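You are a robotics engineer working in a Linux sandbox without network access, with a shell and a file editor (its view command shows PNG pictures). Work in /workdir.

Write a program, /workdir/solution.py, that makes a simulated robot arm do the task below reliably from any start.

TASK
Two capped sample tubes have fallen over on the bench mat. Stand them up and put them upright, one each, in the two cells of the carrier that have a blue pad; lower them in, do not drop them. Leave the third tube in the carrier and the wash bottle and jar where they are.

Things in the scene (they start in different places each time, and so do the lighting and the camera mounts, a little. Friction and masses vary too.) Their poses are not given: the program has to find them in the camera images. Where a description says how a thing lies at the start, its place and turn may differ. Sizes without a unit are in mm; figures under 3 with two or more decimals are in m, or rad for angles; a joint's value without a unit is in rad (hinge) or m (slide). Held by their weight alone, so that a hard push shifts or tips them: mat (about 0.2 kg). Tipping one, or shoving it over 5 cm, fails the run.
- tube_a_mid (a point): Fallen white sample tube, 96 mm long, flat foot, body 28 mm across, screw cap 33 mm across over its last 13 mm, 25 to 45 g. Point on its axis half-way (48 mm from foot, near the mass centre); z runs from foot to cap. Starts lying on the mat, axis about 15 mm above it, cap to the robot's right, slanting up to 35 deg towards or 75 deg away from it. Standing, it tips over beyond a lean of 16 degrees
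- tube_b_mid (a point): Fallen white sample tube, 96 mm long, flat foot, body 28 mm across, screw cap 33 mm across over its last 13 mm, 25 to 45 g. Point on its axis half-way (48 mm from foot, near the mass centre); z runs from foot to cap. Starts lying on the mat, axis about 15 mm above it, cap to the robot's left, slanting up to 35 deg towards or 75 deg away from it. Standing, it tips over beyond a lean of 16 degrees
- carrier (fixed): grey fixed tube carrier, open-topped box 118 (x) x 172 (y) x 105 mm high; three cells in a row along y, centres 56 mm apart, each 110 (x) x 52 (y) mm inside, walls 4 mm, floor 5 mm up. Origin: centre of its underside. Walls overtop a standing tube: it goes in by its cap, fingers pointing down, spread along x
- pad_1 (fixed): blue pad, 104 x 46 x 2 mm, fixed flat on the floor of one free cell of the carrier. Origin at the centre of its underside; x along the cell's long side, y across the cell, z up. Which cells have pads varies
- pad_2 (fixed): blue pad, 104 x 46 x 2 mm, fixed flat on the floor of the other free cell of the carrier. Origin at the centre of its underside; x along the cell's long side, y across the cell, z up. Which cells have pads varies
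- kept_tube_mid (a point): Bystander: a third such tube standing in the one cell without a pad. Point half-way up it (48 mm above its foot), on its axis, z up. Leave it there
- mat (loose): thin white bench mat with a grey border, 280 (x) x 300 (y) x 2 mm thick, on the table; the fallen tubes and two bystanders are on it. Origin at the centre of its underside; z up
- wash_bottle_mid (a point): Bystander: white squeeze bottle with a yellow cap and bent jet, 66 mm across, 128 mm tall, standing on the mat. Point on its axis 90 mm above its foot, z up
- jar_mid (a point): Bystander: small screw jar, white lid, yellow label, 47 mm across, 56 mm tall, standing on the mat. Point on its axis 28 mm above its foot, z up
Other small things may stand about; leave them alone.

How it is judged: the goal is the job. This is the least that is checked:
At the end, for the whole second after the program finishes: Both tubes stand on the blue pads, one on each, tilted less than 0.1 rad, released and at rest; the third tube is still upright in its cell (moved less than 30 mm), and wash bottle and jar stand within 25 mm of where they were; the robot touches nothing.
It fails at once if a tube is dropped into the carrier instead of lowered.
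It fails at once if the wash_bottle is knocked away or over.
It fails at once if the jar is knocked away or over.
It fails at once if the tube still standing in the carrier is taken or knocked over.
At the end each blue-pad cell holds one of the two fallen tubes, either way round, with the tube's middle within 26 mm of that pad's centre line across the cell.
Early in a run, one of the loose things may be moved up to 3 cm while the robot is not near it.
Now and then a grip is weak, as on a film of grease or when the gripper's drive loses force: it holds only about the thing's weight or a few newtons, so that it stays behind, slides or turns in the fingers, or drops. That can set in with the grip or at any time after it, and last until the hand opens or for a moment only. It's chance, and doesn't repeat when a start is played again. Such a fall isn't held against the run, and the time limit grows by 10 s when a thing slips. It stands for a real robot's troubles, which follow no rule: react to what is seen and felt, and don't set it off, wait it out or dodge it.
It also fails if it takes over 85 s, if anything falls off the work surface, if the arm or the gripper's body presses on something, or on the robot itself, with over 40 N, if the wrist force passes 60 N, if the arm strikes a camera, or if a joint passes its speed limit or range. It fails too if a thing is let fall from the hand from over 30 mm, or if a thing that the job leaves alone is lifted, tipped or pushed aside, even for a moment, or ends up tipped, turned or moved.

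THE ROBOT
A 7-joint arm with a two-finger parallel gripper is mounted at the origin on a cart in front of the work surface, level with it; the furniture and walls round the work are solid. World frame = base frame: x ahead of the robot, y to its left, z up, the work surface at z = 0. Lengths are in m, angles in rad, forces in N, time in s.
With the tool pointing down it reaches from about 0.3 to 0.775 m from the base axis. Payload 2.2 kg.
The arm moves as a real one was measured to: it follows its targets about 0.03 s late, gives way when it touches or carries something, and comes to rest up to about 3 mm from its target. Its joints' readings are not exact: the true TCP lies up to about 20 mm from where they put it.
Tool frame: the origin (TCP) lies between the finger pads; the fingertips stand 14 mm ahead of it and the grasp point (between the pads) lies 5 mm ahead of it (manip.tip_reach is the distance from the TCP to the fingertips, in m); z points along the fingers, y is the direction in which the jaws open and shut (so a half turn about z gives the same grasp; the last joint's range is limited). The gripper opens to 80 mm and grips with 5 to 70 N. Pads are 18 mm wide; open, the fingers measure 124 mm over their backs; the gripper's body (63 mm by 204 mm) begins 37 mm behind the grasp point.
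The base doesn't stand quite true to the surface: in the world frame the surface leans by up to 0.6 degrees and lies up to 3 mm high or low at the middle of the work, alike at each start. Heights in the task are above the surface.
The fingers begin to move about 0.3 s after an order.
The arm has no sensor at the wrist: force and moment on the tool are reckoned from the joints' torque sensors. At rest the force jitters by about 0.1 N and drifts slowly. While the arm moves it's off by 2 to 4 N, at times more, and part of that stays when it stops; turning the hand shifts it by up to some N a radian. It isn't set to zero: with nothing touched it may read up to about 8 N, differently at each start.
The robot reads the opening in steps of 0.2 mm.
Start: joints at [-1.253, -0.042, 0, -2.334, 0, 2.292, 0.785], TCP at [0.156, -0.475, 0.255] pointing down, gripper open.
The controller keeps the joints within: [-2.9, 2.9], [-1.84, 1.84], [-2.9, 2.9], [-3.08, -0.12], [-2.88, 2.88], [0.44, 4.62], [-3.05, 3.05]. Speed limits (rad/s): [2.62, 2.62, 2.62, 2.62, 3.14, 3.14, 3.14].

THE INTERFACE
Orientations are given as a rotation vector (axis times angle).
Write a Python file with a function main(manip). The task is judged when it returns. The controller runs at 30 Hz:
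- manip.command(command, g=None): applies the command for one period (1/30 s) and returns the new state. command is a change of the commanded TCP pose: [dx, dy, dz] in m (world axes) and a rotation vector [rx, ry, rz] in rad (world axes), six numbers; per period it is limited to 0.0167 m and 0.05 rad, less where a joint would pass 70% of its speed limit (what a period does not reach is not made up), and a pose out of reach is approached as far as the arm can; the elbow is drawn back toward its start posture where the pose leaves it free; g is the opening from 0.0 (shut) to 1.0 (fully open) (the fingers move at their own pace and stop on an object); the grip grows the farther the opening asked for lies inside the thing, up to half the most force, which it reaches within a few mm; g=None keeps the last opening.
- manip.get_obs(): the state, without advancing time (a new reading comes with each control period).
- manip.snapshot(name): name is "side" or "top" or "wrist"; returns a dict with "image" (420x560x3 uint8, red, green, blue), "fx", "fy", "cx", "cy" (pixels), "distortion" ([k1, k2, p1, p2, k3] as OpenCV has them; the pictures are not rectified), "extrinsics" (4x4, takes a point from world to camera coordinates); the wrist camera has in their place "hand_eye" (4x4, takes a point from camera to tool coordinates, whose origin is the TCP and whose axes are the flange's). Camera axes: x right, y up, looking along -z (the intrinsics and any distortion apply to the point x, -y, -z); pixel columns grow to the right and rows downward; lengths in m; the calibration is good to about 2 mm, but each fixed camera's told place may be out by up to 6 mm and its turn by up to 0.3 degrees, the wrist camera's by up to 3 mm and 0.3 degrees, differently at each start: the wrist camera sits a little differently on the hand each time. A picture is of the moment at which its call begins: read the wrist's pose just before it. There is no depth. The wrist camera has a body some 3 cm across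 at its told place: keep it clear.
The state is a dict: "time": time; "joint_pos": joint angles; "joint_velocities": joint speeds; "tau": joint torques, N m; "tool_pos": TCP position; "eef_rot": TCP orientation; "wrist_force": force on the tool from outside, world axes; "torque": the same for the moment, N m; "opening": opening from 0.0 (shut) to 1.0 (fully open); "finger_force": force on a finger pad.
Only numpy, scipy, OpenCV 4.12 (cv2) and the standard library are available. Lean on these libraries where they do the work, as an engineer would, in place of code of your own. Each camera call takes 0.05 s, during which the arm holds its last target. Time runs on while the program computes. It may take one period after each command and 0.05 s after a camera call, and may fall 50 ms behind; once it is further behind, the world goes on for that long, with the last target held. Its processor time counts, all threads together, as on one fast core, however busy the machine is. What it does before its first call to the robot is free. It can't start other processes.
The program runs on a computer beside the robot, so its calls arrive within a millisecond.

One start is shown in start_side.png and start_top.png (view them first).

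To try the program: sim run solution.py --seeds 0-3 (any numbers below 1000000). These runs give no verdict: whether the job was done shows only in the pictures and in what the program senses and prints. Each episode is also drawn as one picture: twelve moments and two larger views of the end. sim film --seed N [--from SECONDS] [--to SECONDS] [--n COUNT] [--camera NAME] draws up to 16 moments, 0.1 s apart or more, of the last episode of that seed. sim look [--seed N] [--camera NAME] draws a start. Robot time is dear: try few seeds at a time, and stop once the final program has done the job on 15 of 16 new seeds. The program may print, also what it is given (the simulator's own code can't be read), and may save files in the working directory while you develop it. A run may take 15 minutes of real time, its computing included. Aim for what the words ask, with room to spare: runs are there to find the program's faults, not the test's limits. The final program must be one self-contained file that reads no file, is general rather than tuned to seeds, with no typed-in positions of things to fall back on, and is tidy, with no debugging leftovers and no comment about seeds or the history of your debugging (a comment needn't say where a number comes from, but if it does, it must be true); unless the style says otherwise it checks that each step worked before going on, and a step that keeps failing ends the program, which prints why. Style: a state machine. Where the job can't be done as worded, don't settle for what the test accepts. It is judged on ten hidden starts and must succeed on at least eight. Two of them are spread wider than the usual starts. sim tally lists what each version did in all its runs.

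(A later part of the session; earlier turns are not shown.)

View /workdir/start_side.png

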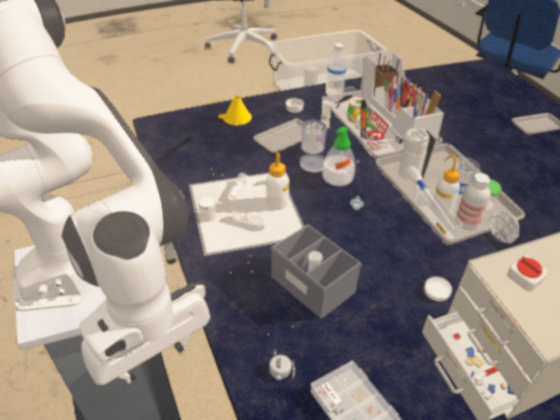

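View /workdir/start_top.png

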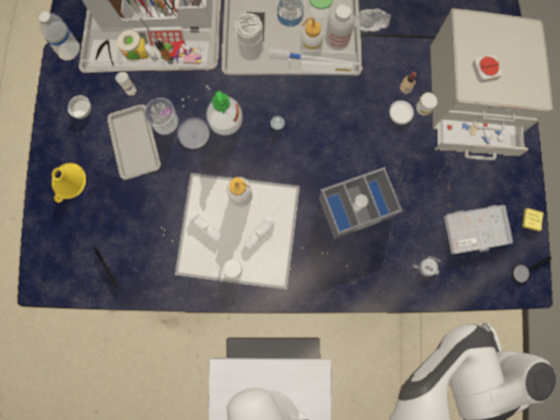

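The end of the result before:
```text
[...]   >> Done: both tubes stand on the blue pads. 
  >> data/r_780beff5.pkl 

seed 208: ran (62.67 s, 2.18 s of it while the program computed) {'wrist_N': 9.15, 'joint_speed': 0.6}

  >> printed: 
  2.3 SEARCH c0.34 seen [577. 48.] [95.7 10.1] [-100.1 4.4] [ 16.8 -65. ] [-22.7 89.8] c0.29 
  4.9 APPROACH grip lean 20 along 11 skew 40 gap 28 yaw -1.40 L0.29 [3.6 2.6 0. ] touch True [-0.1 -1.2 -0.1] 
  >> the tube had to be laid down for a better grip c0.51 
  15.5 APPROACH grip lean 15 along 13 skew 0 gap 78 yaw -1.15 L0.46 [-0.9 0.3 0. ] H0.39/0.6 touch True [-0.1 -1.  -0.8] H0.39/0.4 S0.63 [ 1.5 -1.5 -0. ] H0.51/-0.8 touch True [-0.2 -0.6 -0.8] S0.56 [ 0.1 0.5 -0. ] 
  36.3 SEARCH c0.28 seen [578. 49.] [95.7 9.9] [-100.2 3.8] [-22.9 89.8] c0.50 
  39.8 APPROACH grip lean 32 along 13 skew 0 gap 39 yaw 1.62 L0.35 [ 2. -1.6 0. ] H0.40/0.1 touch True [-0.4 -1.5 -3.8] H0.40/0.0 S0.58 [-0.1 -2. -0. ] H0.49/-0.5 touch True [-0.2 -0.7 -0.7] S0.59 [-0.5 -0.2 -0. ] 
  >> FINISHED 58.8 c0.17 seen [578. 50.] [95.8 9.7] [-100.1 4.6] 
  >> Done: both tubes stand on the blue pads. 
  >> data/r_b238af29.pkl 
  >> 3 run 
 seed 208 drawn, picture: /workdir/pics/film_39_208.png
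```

```bash
cd /workdir && python3 -m pyflakes solution.py; md5sum solution.py; cat > dev/short.sh <<'EOF'
grep -v ' s  \(READ_CARRIER\|SEARCH\|INSPECT\|APPROACH\|PICK_UP\|TURN_OVER\|SET_DOWN\|GRIP_CAP\|CARRY\|INSERT\)$' | grep -v '^$'
EOF
timeout 3400 sim run solution.py --seeds 300-303 | tee data/val300.txt | sh dev/short.sh
```

```text
9b84b450f808c086d29190b76d76bdbe  solution.py
seed 300: ran (58.73 s, 1.6 s of it while the program computed)
  peaks (forces smoothed over 0.04 s; joint_speed as a share of its limit): {'wrist_N': 7.08, 'joint_speed': 0.6}
  printed:
             the grip has gone weak
     22.3 s  RECOVER
     34.3 s  CHECK_CELLS
     56.2 s  CHECK_CELLS
    Done: both tubes stand on the blue pads.
seed 301: ran (61.85 s, 1.87 s of it while the program computed)
  peaks (forces smoothed over 0.04 s; joint_speed as a share of its limit): {'wrist_N': 8.72, 'joint_speed': 0.61}
  printed:
     23.3 s  CHECK_CELLS
             the tube had to be laid down for a better grip
             the grip has gone weak
     49.2 s  RECOVER
     59.3 s  CHECK_CELLS
    Done: both tubes stand on the blue pads.
seed 302: ran (47.58 s, 1.51 s of it while the program computed)
  peaks (forces smoothed over 0.04 s; joint_speed as a share of its limit): {'wrist_N': 5.7, 'joint_speed': 0.6}
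  printed:
     23.2 s  CHECK_CELLS
     45.0 s  CHECK_CELLS
    Done: both tubes stand on the blue pads.
seed 303: ran (61.23 s, 1.97 s of it while the program computed)
  peaks (forces smoothed over 0.04 s; joint_speed as a share of its limit): {'wrist_N': 7.6, 'joint_speed': 0.59}
  printed:
             the tube had to be laid down for a better grip
     34.5 s  CHECK_CELLS
     58.6 s  CHECK_CELLS
    Done: both tubes stand on the blue pads.
seed 300 drawn, picture: /workdir/pics/film_43_300.png
seed 301 drawn, picture: /workdir/pics/film_43_301.png
seed 302 drawn, picture: /workdir/pics/film_43_302.png
seed 303 drawn, picture: /workdir/pics/film_43_303.png
4 run
```

View /workdir/pics/film_43_300.png

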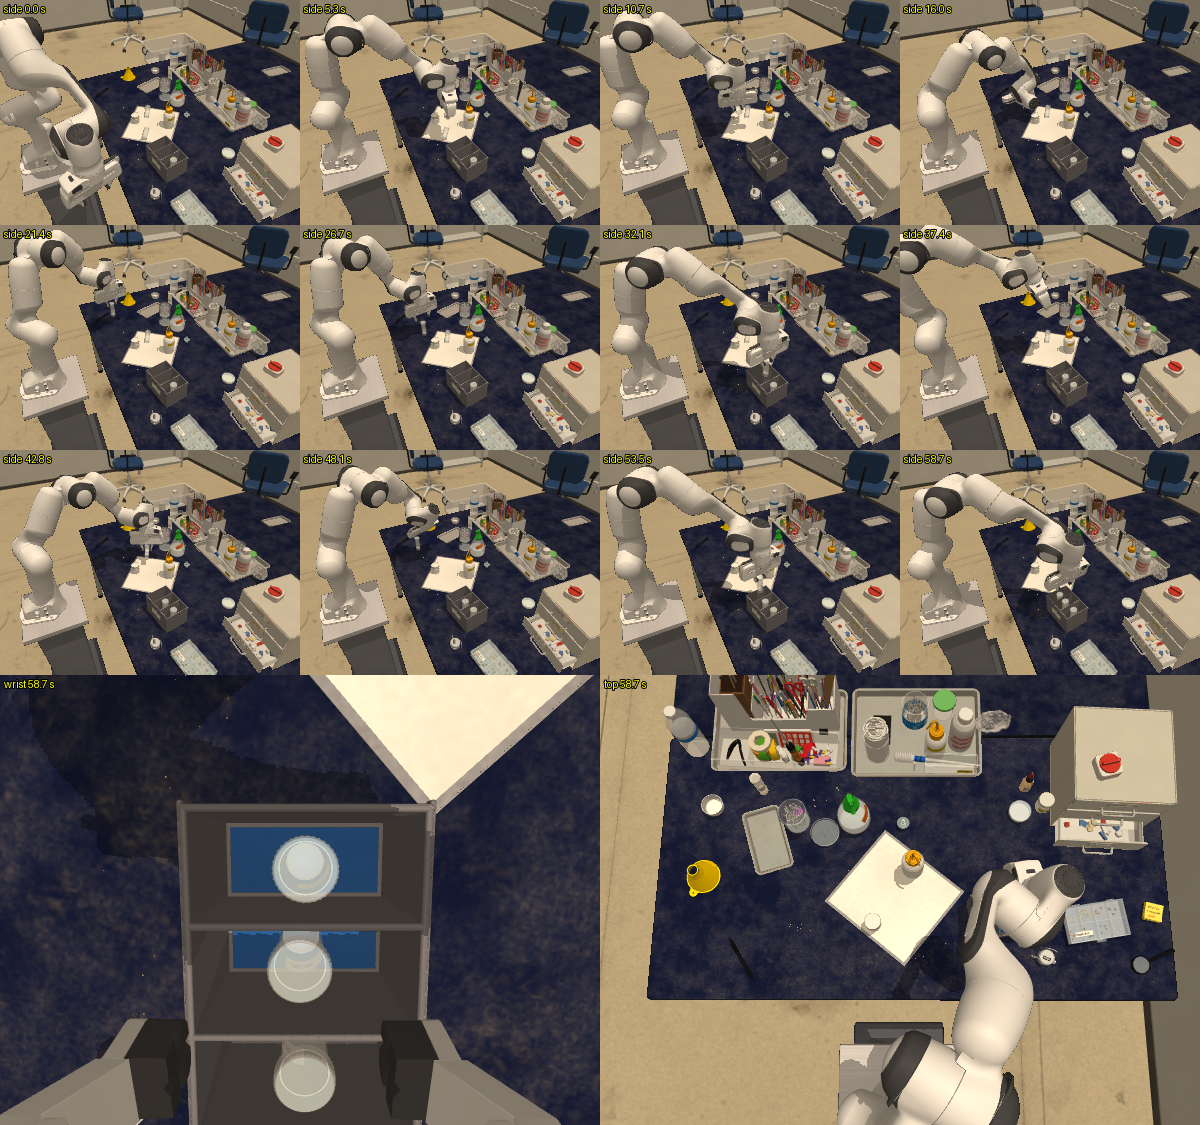

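```bash
cd /workdir && timeout 3400 sim run solution.py --seeds 304-307 | tee data/val304.txt | sh dev/short.sh; sim look --seed 300 --camera top
```

```text
seed 304: ran (46.72 s, 1.38 s of it while the program computed)
  peaks (forces smoothed over 0.04 s; joint_speed as a share of its limit): {'wrist_N': 6.92, 'joint_speed': 0.6}
  printed:
     21.6 s  CHECK_CELLS
     44.2 s  CHECK_CELLS
    Done: both tubes stand on the blue pads.
seed 305: ran (56.27 s, 1.97 s of it while the program computed)
  peaks (forces smoothed over 0.04 s; joint_speed as a share of its limit): {'wrist_N': 7.32, 'joint_speed': 0.59}
  printed:
     22.9 s  CHECK_CELLS
             the tube had to be laid down for a better grip
     53.8 s  CHECK_CELLS
    Done: both tubes stand on the blue pads.
seed 306: ran (48.3 s, 1.53 s of it while the program computed)
  peaks (forces smoothed over 0.04 s; joint_speed as a share of its limit): {'wrist_N': 6.33, 'joint_speed': 0.59}
  printed:
     23.2 s  CHECK_CELLS
     45.8 s  CHECK_CELLS
    Done: both tubes stand on the blue pads.
seed 307: ran (57.85 s, 1.78 s of it while the program computed)
  peaks (forces smoothed over 0.04 s; joint_speed as a share of its limit): {'wrist_N': 7.44, 'joint_speed': 0.59}
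  printed:
     21.9 s  CHECK_CELLS
             the grip has gone weak
     32.1 s  RECOVER
             the grip has gone weak
     36.7 s  RECOVER
     55.3 s  CHECK_CELLS
    Done: both tubes stand on the blue pads.
seed 304 drawn, picture: /workdir/pics/film_47_304.png
seed 305 drawn, picture: /workdir/pics/film_47_305.png
seed 306 drawn, picture: /workdir/pics/film_47_306.png
seed 307 drawn, picture: /workdir/pics/film_47_307.png
4 run
picture: /workdir/pics/look_141.png
```

```bash
cd /workdir && cat > dev/ends.py <<'EOF'
import sys,glob,subprocess,cv2,numpy as np,os
rows=[]
for s in sys.argv[1:]:
    f=cv2.imread(max(glob.glob(f'pics/film_*_{s}.png'),key=os.path.getmtime))
    p=subprocess.run(['sim','look','--seed',s,'--camera','top'],capture_output=True,text=True).stdout.split()[-1]
    st=cv2.resize(cv2.imread(p),(600,450),interpolation=cv2.INTER_AREA)
    end=f[675:,600:]
    d=cv2.absdiff(cv2.GaussianBlur(st,(0,0),0.8),cv2.GaussianBlur(end,(0,0),0.8))
    r=np.hstack([f[675:],cv2.convertScaleAbs(d,alpha=4)]); cv2.putText(r,s,(10,50),0,1,(0,255,255),2); rows.append(r)
cv2.imwrite('pics/m.png',np.vstack(rows))
EOF
python3 dev/ends.py 300 301 302 303; cp pics/m.png pics/m1.png; python3 dev/ends.py 304 305 306 307
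```

View /workdir/pics/m1.png

View /workdir/pics/m.png

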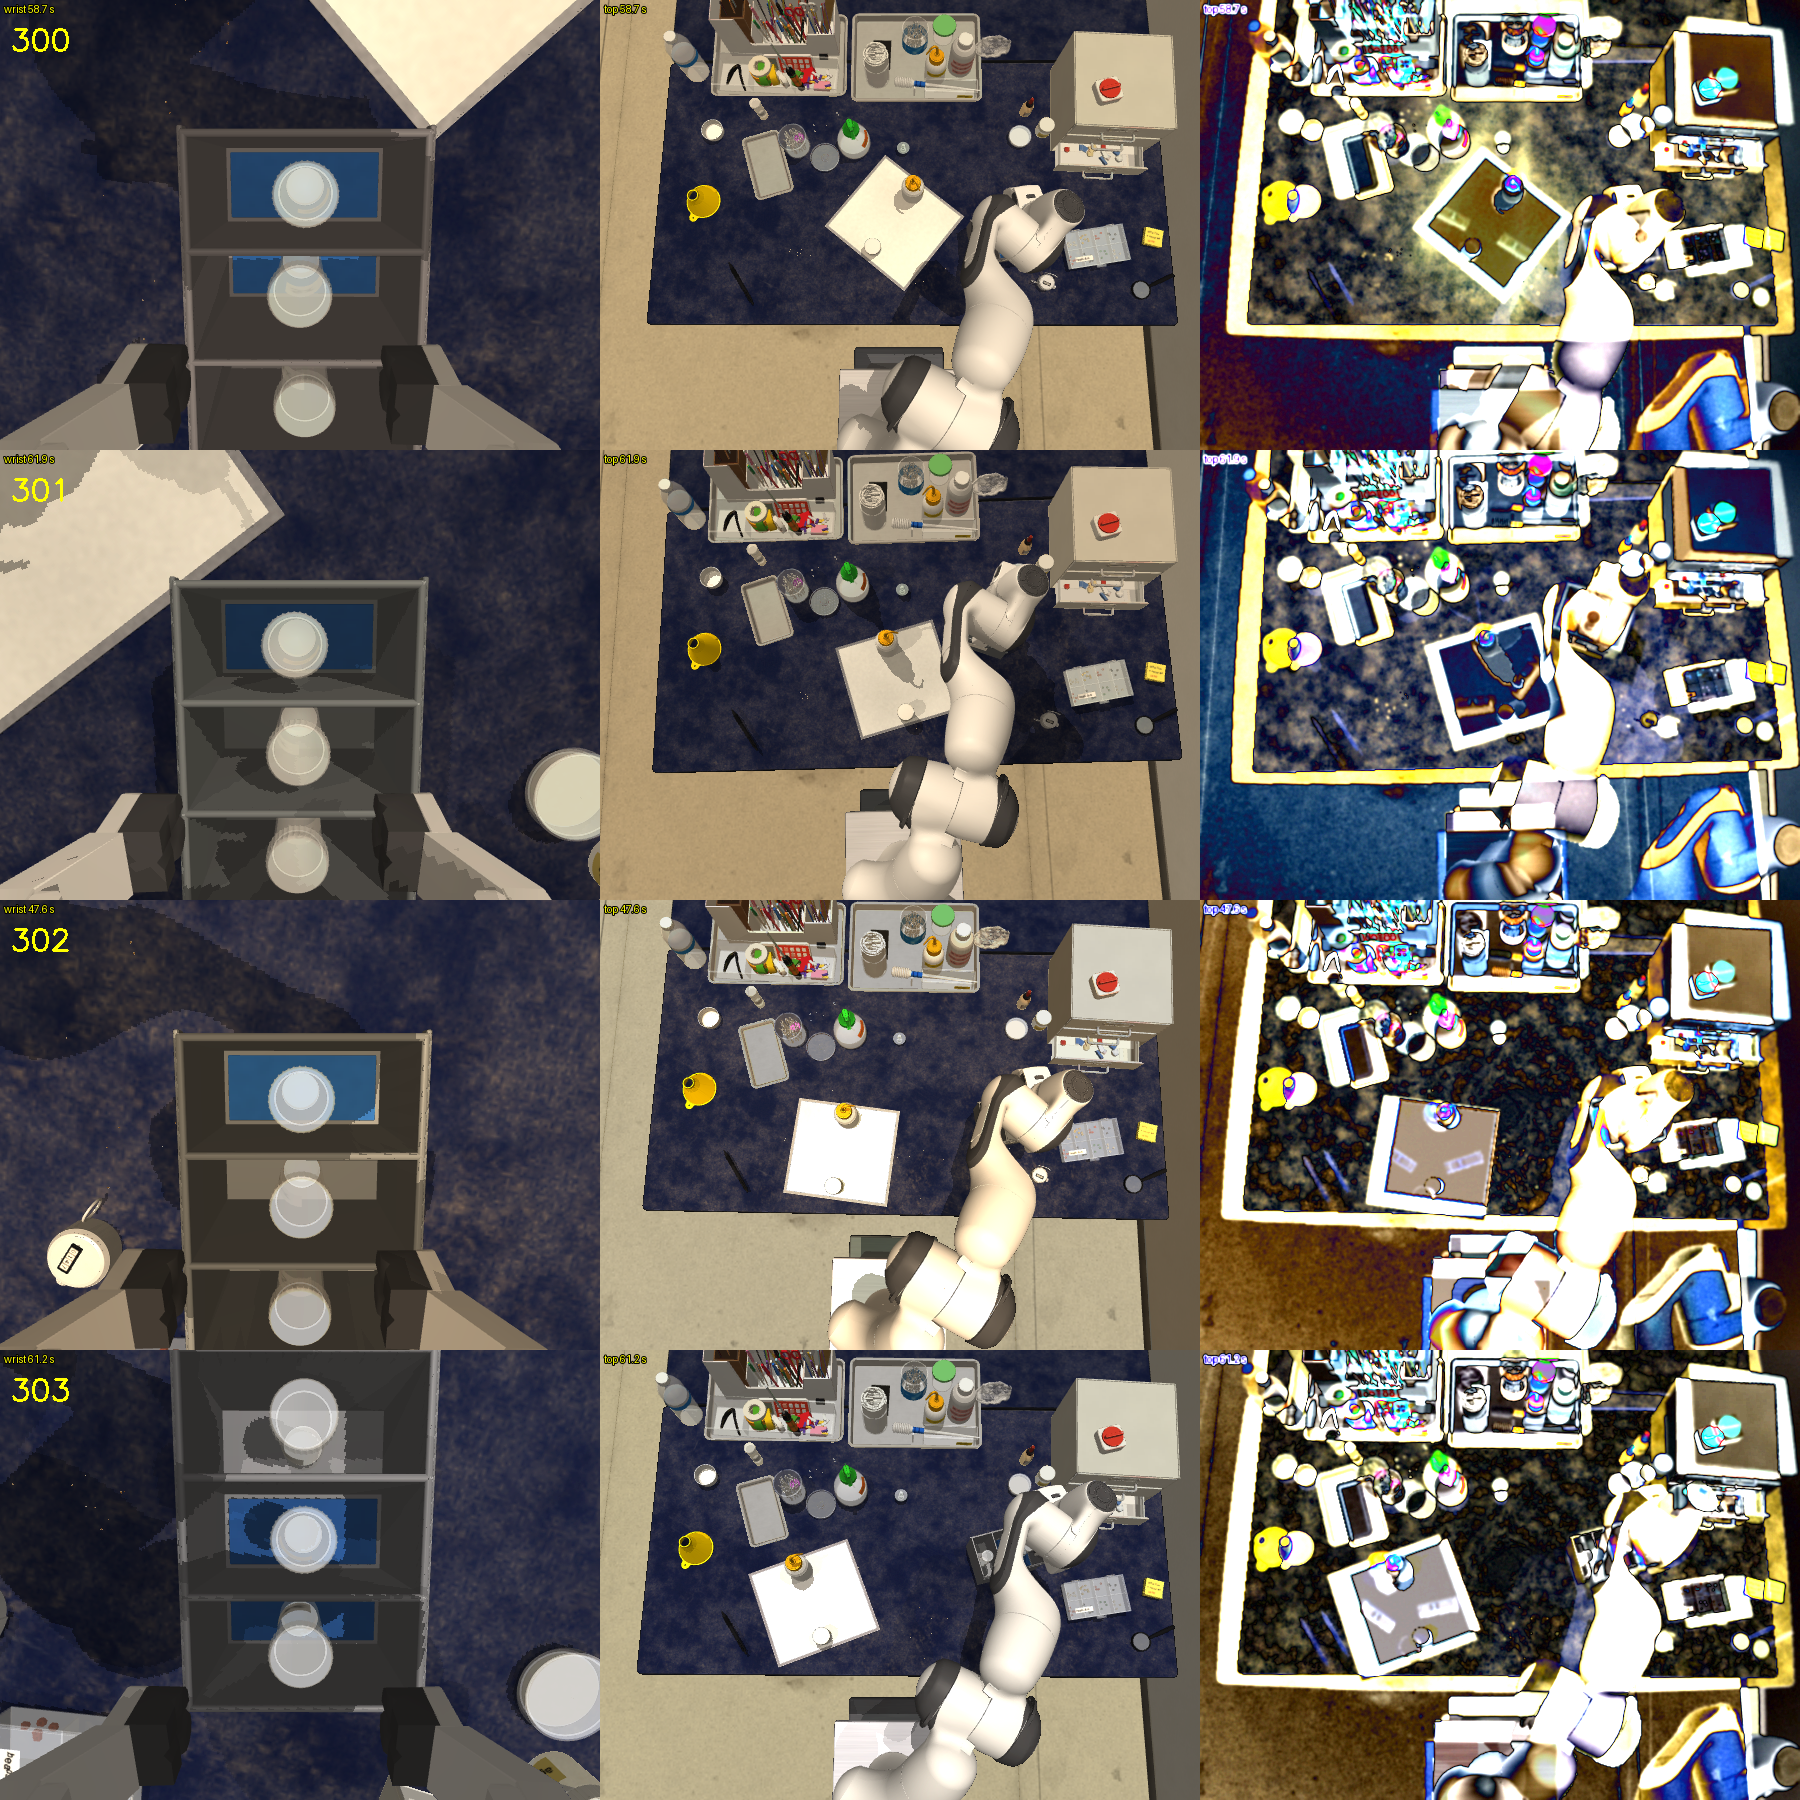

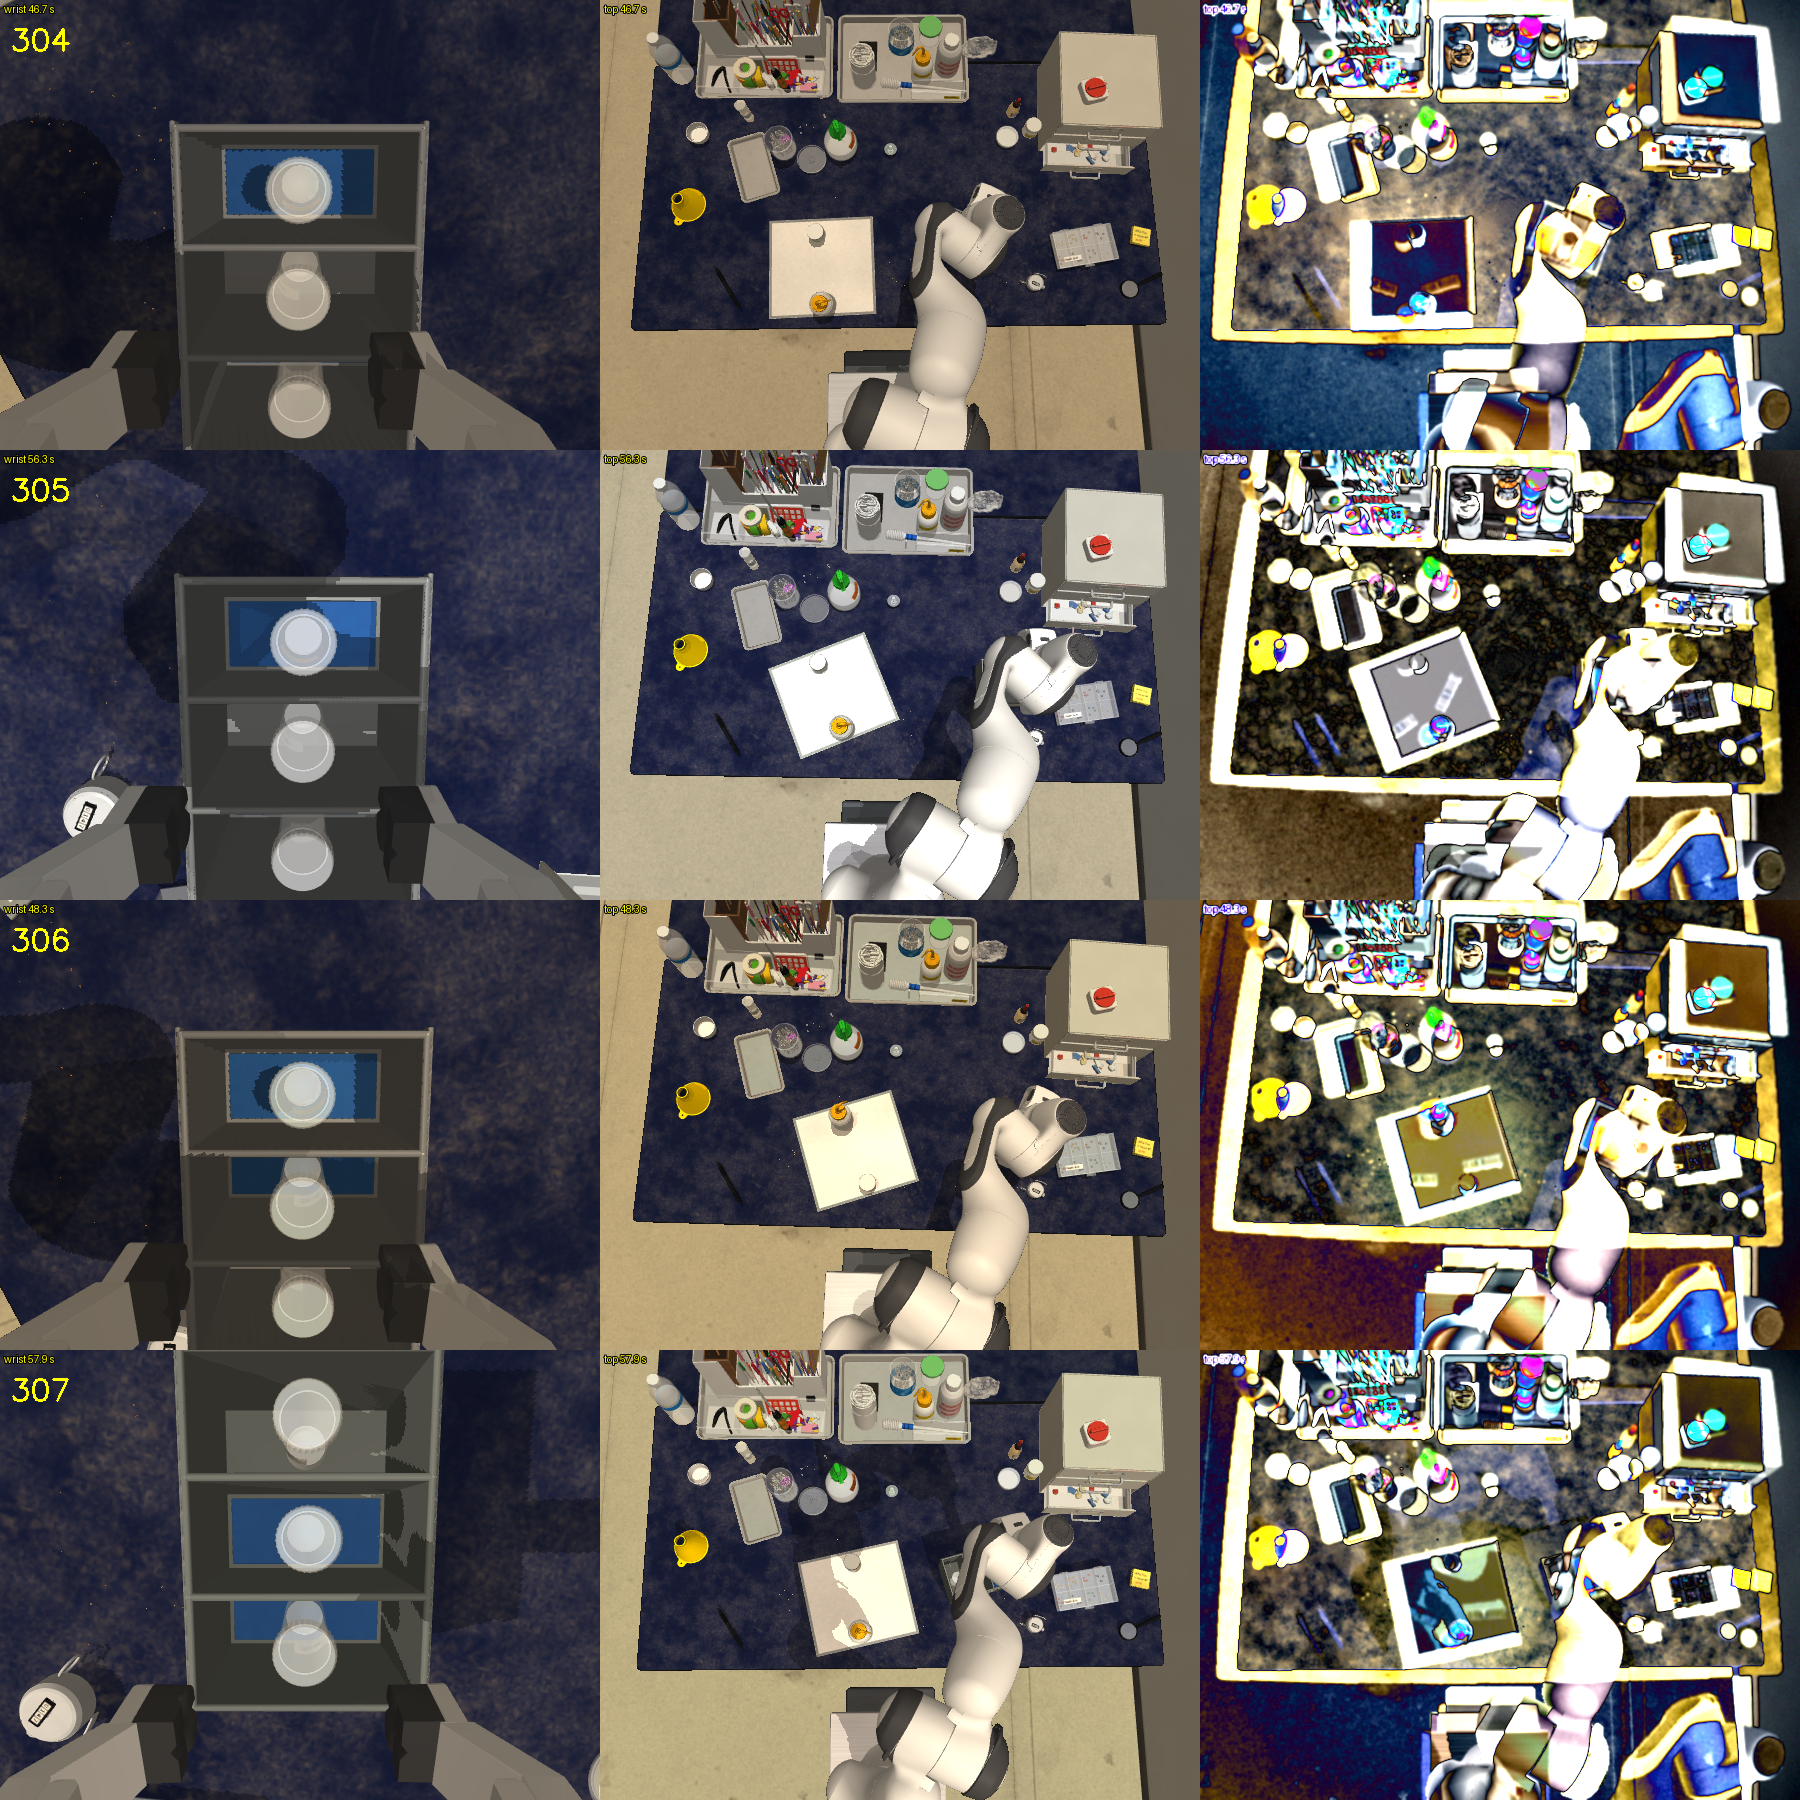

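```bash
cd /workdir && timeout 3400 sim run solution.py --seeds 308-311 | tee data/val308.txt | sh dev/short.sh; p=$(sim film --seed 300 --n 2 --camera top | awk '{print $NF}'); python3 -c "import cv2;print(cv2.imread('$p').shape)"
```

```text
seed 308: ran (48.11 s, 1.57 s of it while the program computed)
  peaks (forces smoothed over 0.04 s; joint_speed as a share of its limit): {'wrist_N': 6.76, 'joint_speed': 0.59}
  printed:
     22.4 s  CHECK_CELLS
     45.5 s  CHECK_CELLS
    Done: both tubes stand on the blue pads.
seed 309: ran (66.03 s, 2.19 s of it while the program computed)
  peaks (forces smoothed over 0.04 s; joint_speed as a share of its limit): {'wrist_N': 8.99, 'joint_speed': 0.67}
  printed:
             the grip has gone weak
     18.6 s  RECOVER
     27.7 s  CHECK_CELLS
             the tube had to be laid down for a better grip
             the grip has gone weak
     44.8 s  RECOVER
     63.5 s  CHECK_CELLS
    Done: both tubes stand on the blue pads.
seed 310: ran (65.34 s, 2.04 s of it while the program computed)
  peaks (forces smoothed over 0.04 s; joint_speed as a share of its limit): {'wrist_N': 6.03, 'joint_speed': 0.58}
  printed:
             the tube had to be laid down for a better grip
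             the grip has gone weak
     16.9 s  RECOVER
             the grip has gone weak
     21.5 s  RECOVER
     40.8 s  CHECK_CELLS
     62.8 s  CHECK_CELLS
    Done: both tubes stand on the blue pads.
seed 311: ran (53.01 s, 1.89 s of it while the program computed)
  peaks (forces smoothed over 0.04 s; joint_speed as a share of its limit): {'wrist_N': 8.68, 'joint_speed': 0.59}
  printed:
             the grip has gone weak
      8.9 s  RECOVER
     27.7 s  CHECK_CELLS
     50.5 s  CHECK_CELLS
    Done: both tubes stand on the blue pads.
seed 308 drawn, picture: /workdir/pics/film_51_308.png
seed 309 drawn, picture: /workdir/pics/film_51_309.png
seed 310 drawn, picture: /workdir/pics/film_51_310.png
seed 311 drawn, picture: /workdir/pics/film_51_311.png
4 run
(450, 1200, 3)
```

```bash
cd /workdir && timeout 3400 sim run solution.py --seeds 312-315 | tee data/val312.txt | sh dev/short.sh
cat > dev/ends.py <<'EOF'
import sys,glob,subprocess,cv2,numpy as np,os
W=[];D=[]
for s in map(str,range(300,316)):
    f=cv2.imread(max(glob.glob(f'pics/film_*_{s}.png'),key=os.path.getmtime))
    p=subprocess.run(['sim','film','--seed',s,'--n','2','--camera','top'],capture_output=True,text=True).stdout.split()[-1]
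    im=cv2.imread(p); a,b=im[:,:600],im[:,600:]
    d=cv2.absdiff(a,b).max(2)>25
    o=(0.6*a).astype(np.uint8); o[d]=0.4*o[d]+np.array([0,0,150])
    o=o[70:350,60:560].copy(); w=cv2.resize(f[675:,:600],(450,338))
    for x in (o,w): cv2.putText(x,s,(10,40),0,.8,(0,255,255),2)
    W.append(w);D.append(o)
t=lambda L:np.vstack([np.hstack(L[i:i+4]) for i in range(0,len(L),4)])
cv2.imwrite('pics/m1.png',t(W[8:]));cv2.imwrite('pics/m.png',t(D))
EOF
python3 dev/ends.py
```

View /workdir/pics/m1.png

View /workdir/pics/m.png

```text
seed 312: ran (49.04 s, 1.44 s of it while the program computed)
  peaks (forces smoothed over 0.04 s; joint_speed as a share of its limit): {'wrist_N': 6.33, 'joint_speed': 0.58}
  printed:
     23.7 s  CHECK_CELLS
     46.5 s  CHECK_CELLS
    Done: both tubes stand on the blue pads.
seed 313: ran (51.95 s, 1.4 s of it while the program computed)
  peaks (forces smoothed over 0.04 s; joint_speed as a share of its limit): {'wrist_N': 7.16, 'joint_speed': 0.59}
  printed:
             the grip has gone weak
     18.8 s  RECOVER
     27.8 s  CHECK_CELLS
     49.4 s  CHECK_CELLS
    Done: both tubes stand on the blue pads.
seed 314: ran (48.57 s, 1.57 s of it while the program computed)
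  peaks (forces smoothed over 0.04 s; joint_speed as a share of its limit): {'wrist_N': 7.48, 'joint_speed': 0.62}
  printed:
     23.4 s  CHECK_CELLS
     46.0 s  CHECK_CELLS
    Done: both tubes stand on the blue pads.
seed 315: ran (57.12 s, 1.82 s of it while the program computed)
  peaks (forces smoothed over 0.04 s; joint_speed as a share of its limit): {'wrist_N': 9.25, 'joint_speed': 0.61}
  printed:
             the tube had to be laid down for a better grip
     31.9 s  CHECK_CELLS
     54.6 s  CHECK_CELLS
    Done: both tubes stand on the blue pads.
seed 312 drawn, picture: /workdir/pics/film_55_312.png
seed 313 drawn, picture: /workdir/pics/film_55_313.png
seed 314 drawn, picture: /workdir/pics/film_55_314.png
seed 315 drawn, picture: /workdir/pics/film_55_315.png
4 run
```

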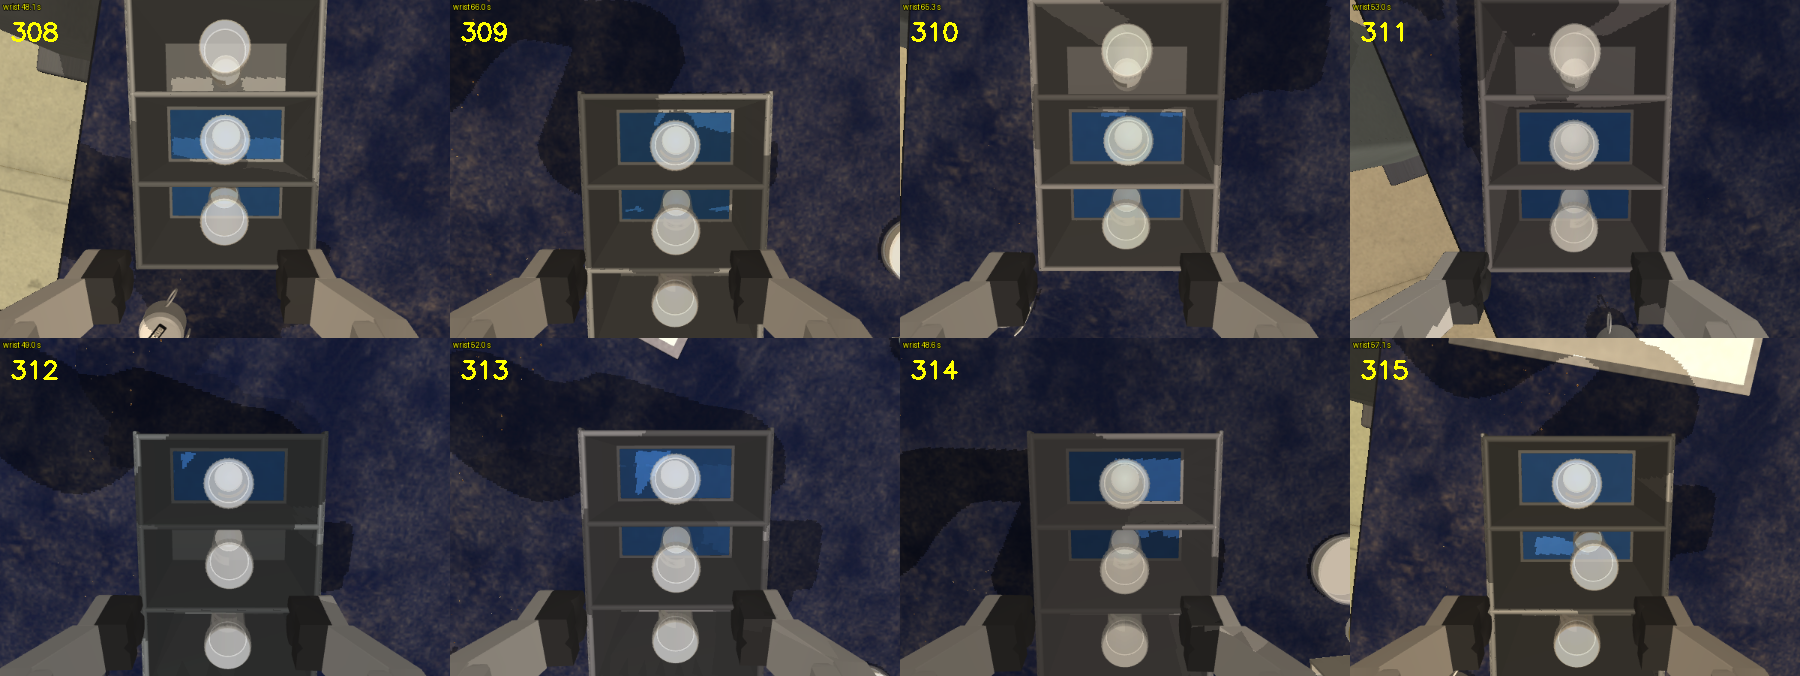

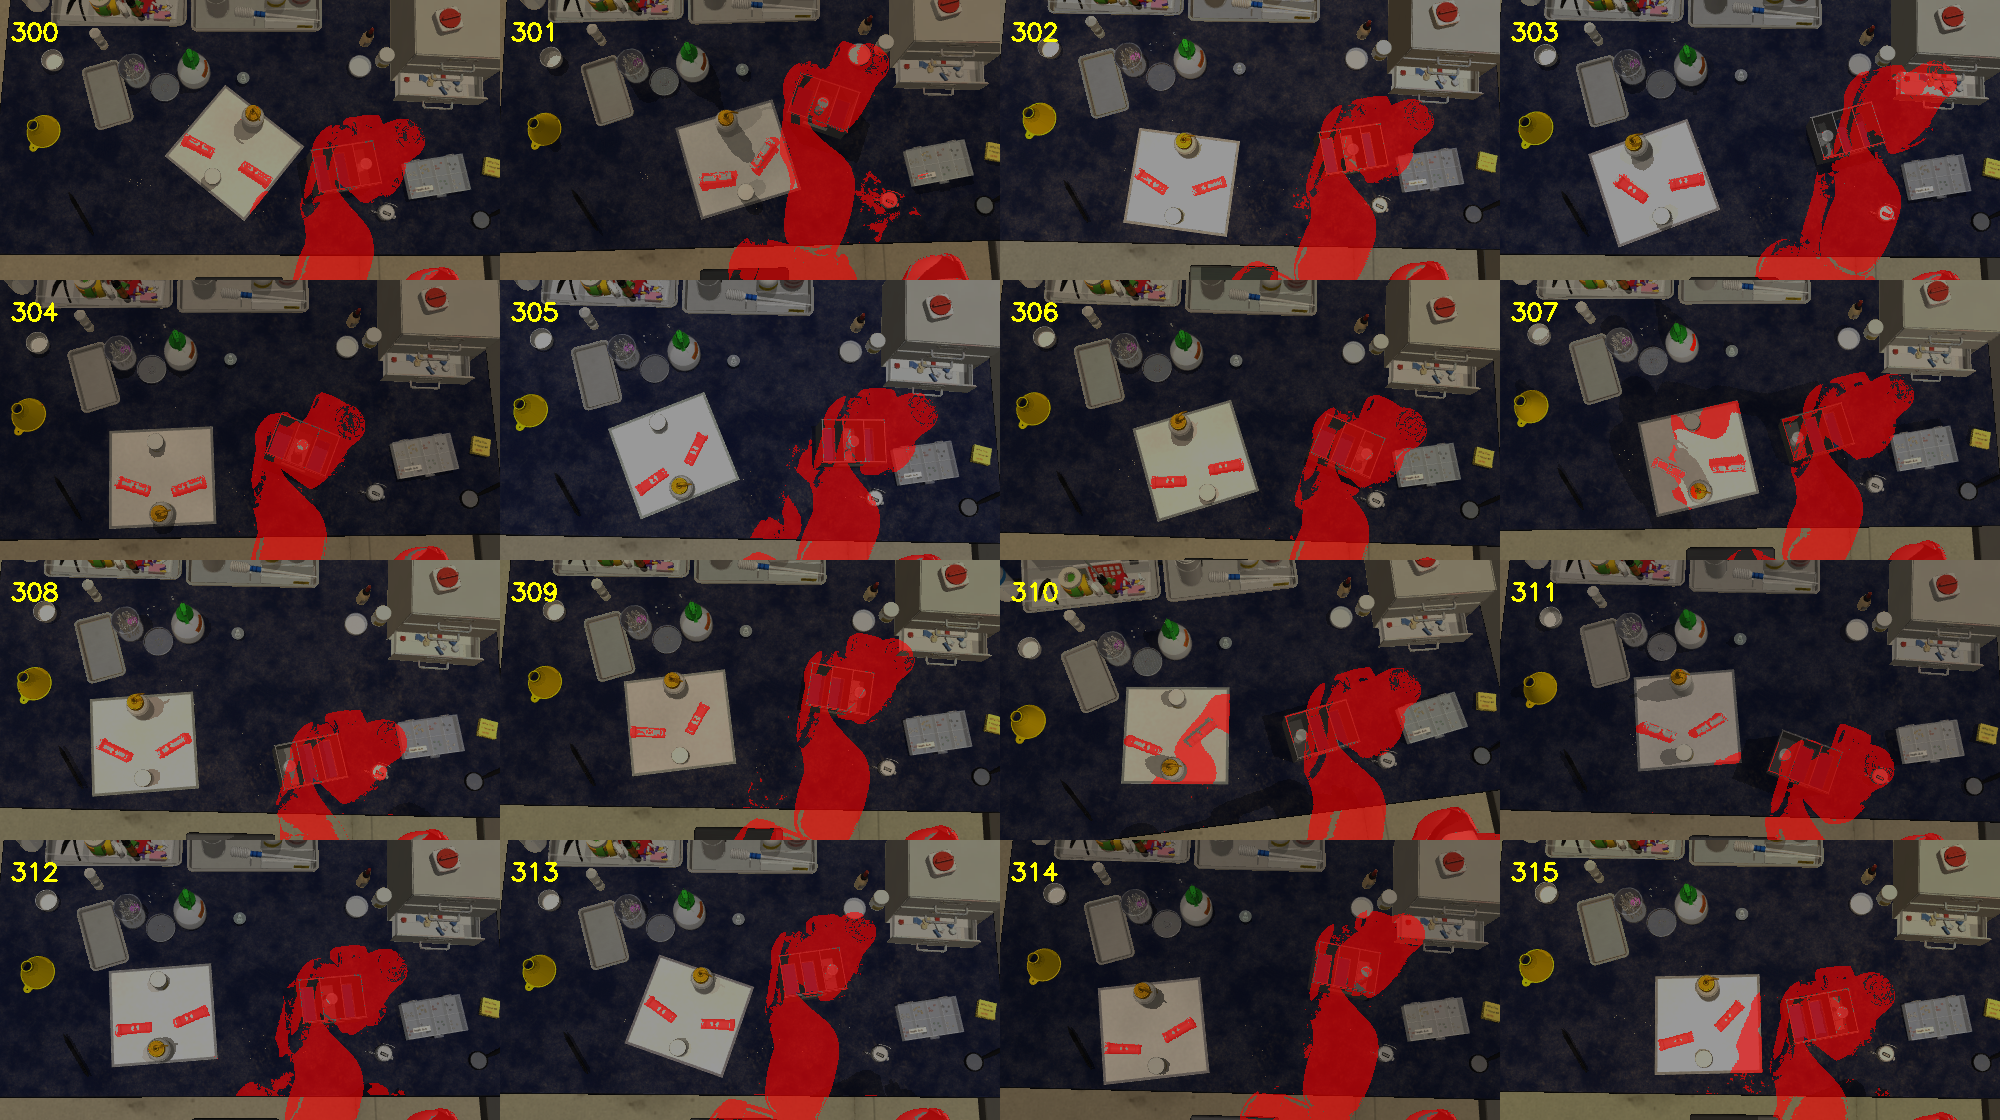

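```bash
cd /workdir && grep -A22 'seed 315: ran' data/val312.txt | tail -9; p=$(sim film --seed 315 --from 27 --to 33 --n 16 --camera wrist | awk '{print $NF}'); q=$(sim film --seed 307 --n 2 --camera top | awk '{print $NF}'); python3 -c "
import cv2,numpy as np
a=cv2.imread('$p');b=cv2.imread('$q')
c=np.hstack([cv2.resize(b[255:305,o+210:o+310],None,fx=6,fy=6,interpolation=cv2.INTER_CUBIC) for o in (0,600)])
cv2.imwrite('pics/m.png',np.vstack([a,c]))"; md5sum solution.py; sim tally | tail -40
```

View /workdir/pics/m.png

```text
     18.6 s  TURN_OVER
     21.0 s  SET_DOWN
     22.8 s  GRIP_CAP
     26.4 s  CARRY
     28.7 s  INSERT
     31.9 s  CHECK_CELLS
     33.1 s  SEARCH
     35.2 s  INSPECT
     36.4 s  APPROACH
9b84b450f808c086d29190b76d76bdbe  solution.py
versions 1-1: 1 runs
version 2, dev/probe1.py: 8 runs, on seeds 0,11,16,20,23,25,31-32; peak wrist force 2 N, highest fall 0 mm, largest shift of a thing to be left alone 0 mm
version 3, dev/logged.py: 1 runs, on seeds 2; peak wrist force 26 N, highest fall 0 mm, largest shift of a thing to be left alone 0 mm
version 4, dev/logged.py: 3 runs, on seeds 0,2,32; peak wrist force 6 N, highest fall 0 mm, largest shift of a thing to be left alone 0 mm
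version 5, dev/logged.py: 3 runs, on seeds 2,9,32; peak wrist force 5 N, highest fall 0 mm, largest shift of a thing to be left alone 0 mm
version 6, dev/logged.py: 1 runs, on seeds 2; peak wrist force 6 N, highest fall 0 mm, largest shift of a thing to be left alone 0 mm
version 7, dev/logged.py: 3 runs, on seeds 2,9,32; peak wrist force 8 N, highest fall 0 mm, largest shift of a thing to be left alone 0 mm
version 8, dev/logged.py: 6 runs, on seeds 19-20,23,25,43,61; peak wrist force 8 N, highest fall 0 mm, largest shift of a thing to be left alone 0 mm
version 9, dev/dropping.py: 3 runs, on seeds 5,19,25; peak wrist force 9 N, highest fall 197 mm, largest shift of a thing to be left alone 0 mm
version 10, dev/logged.py: 3 runs, on seeds 200-202; peak wrist force 16 N, highest fall 0 mm, largest shift of a thing to be left alone 0 mm
version 11, dev/logged.py: 4 runs, on seeds 203-206; peak wrist force 9 N, highest fall 0 mm, largest shift of a thing to be left alone 0 mm
version 12, dev/logged.py: 3 runs, on seeds 206-208; peak wrist force 9 N, highest fall 0 mm, largest shift of a thing to be left alone 0 mm
version 13, solution.py as it stands: 16 runs, on seeds 300-315; peak wrist force 9 N, highest fall 0 mm, largest shift of a thing to be left alone 0 mm
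```

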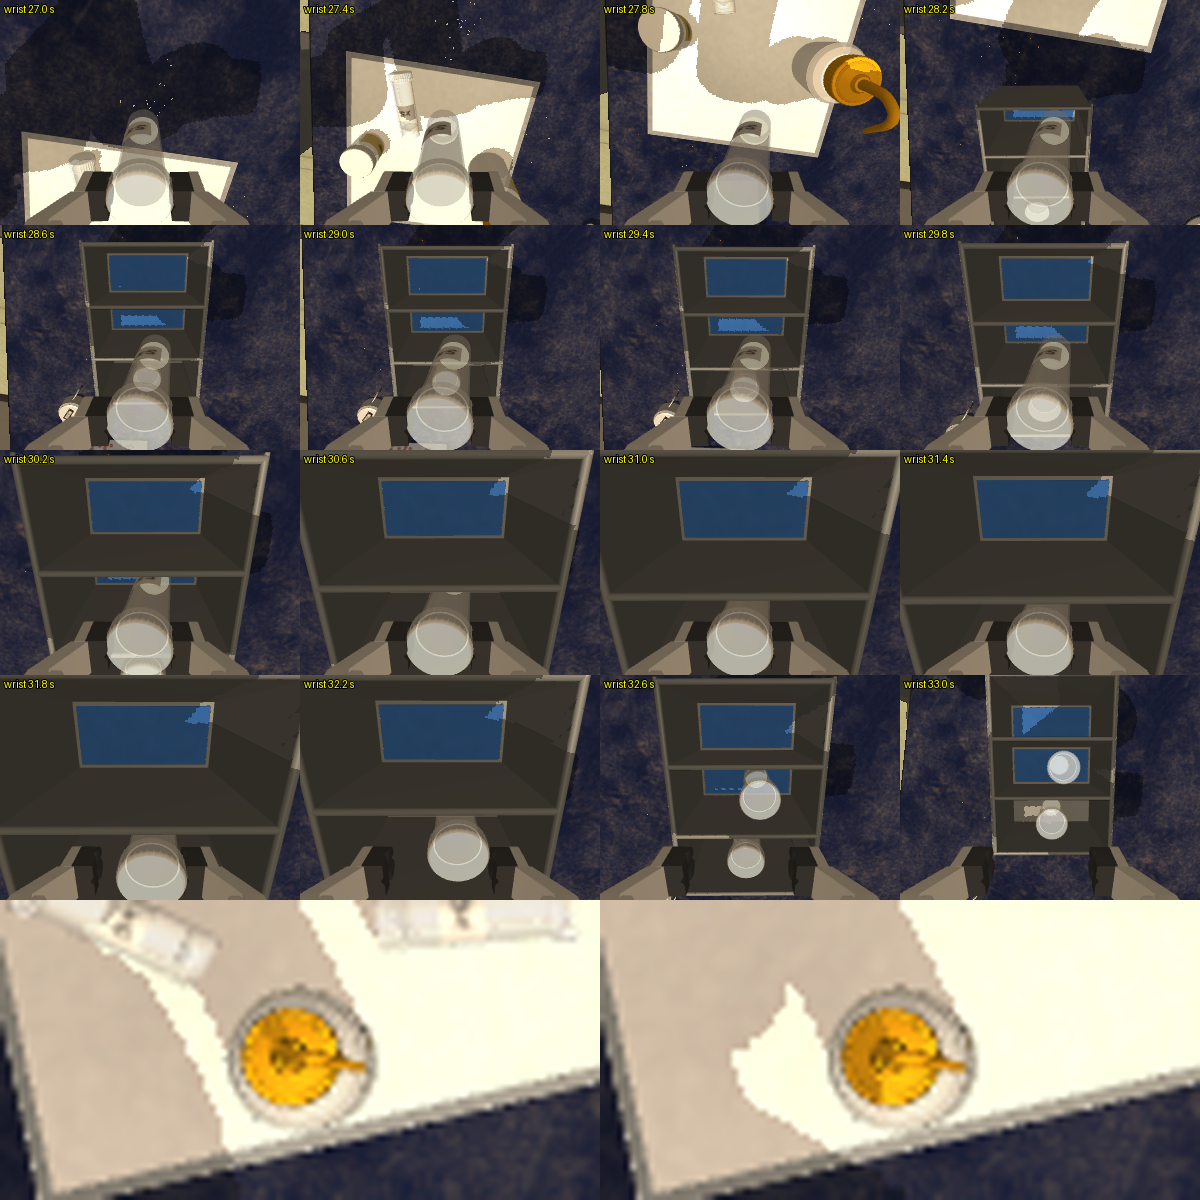

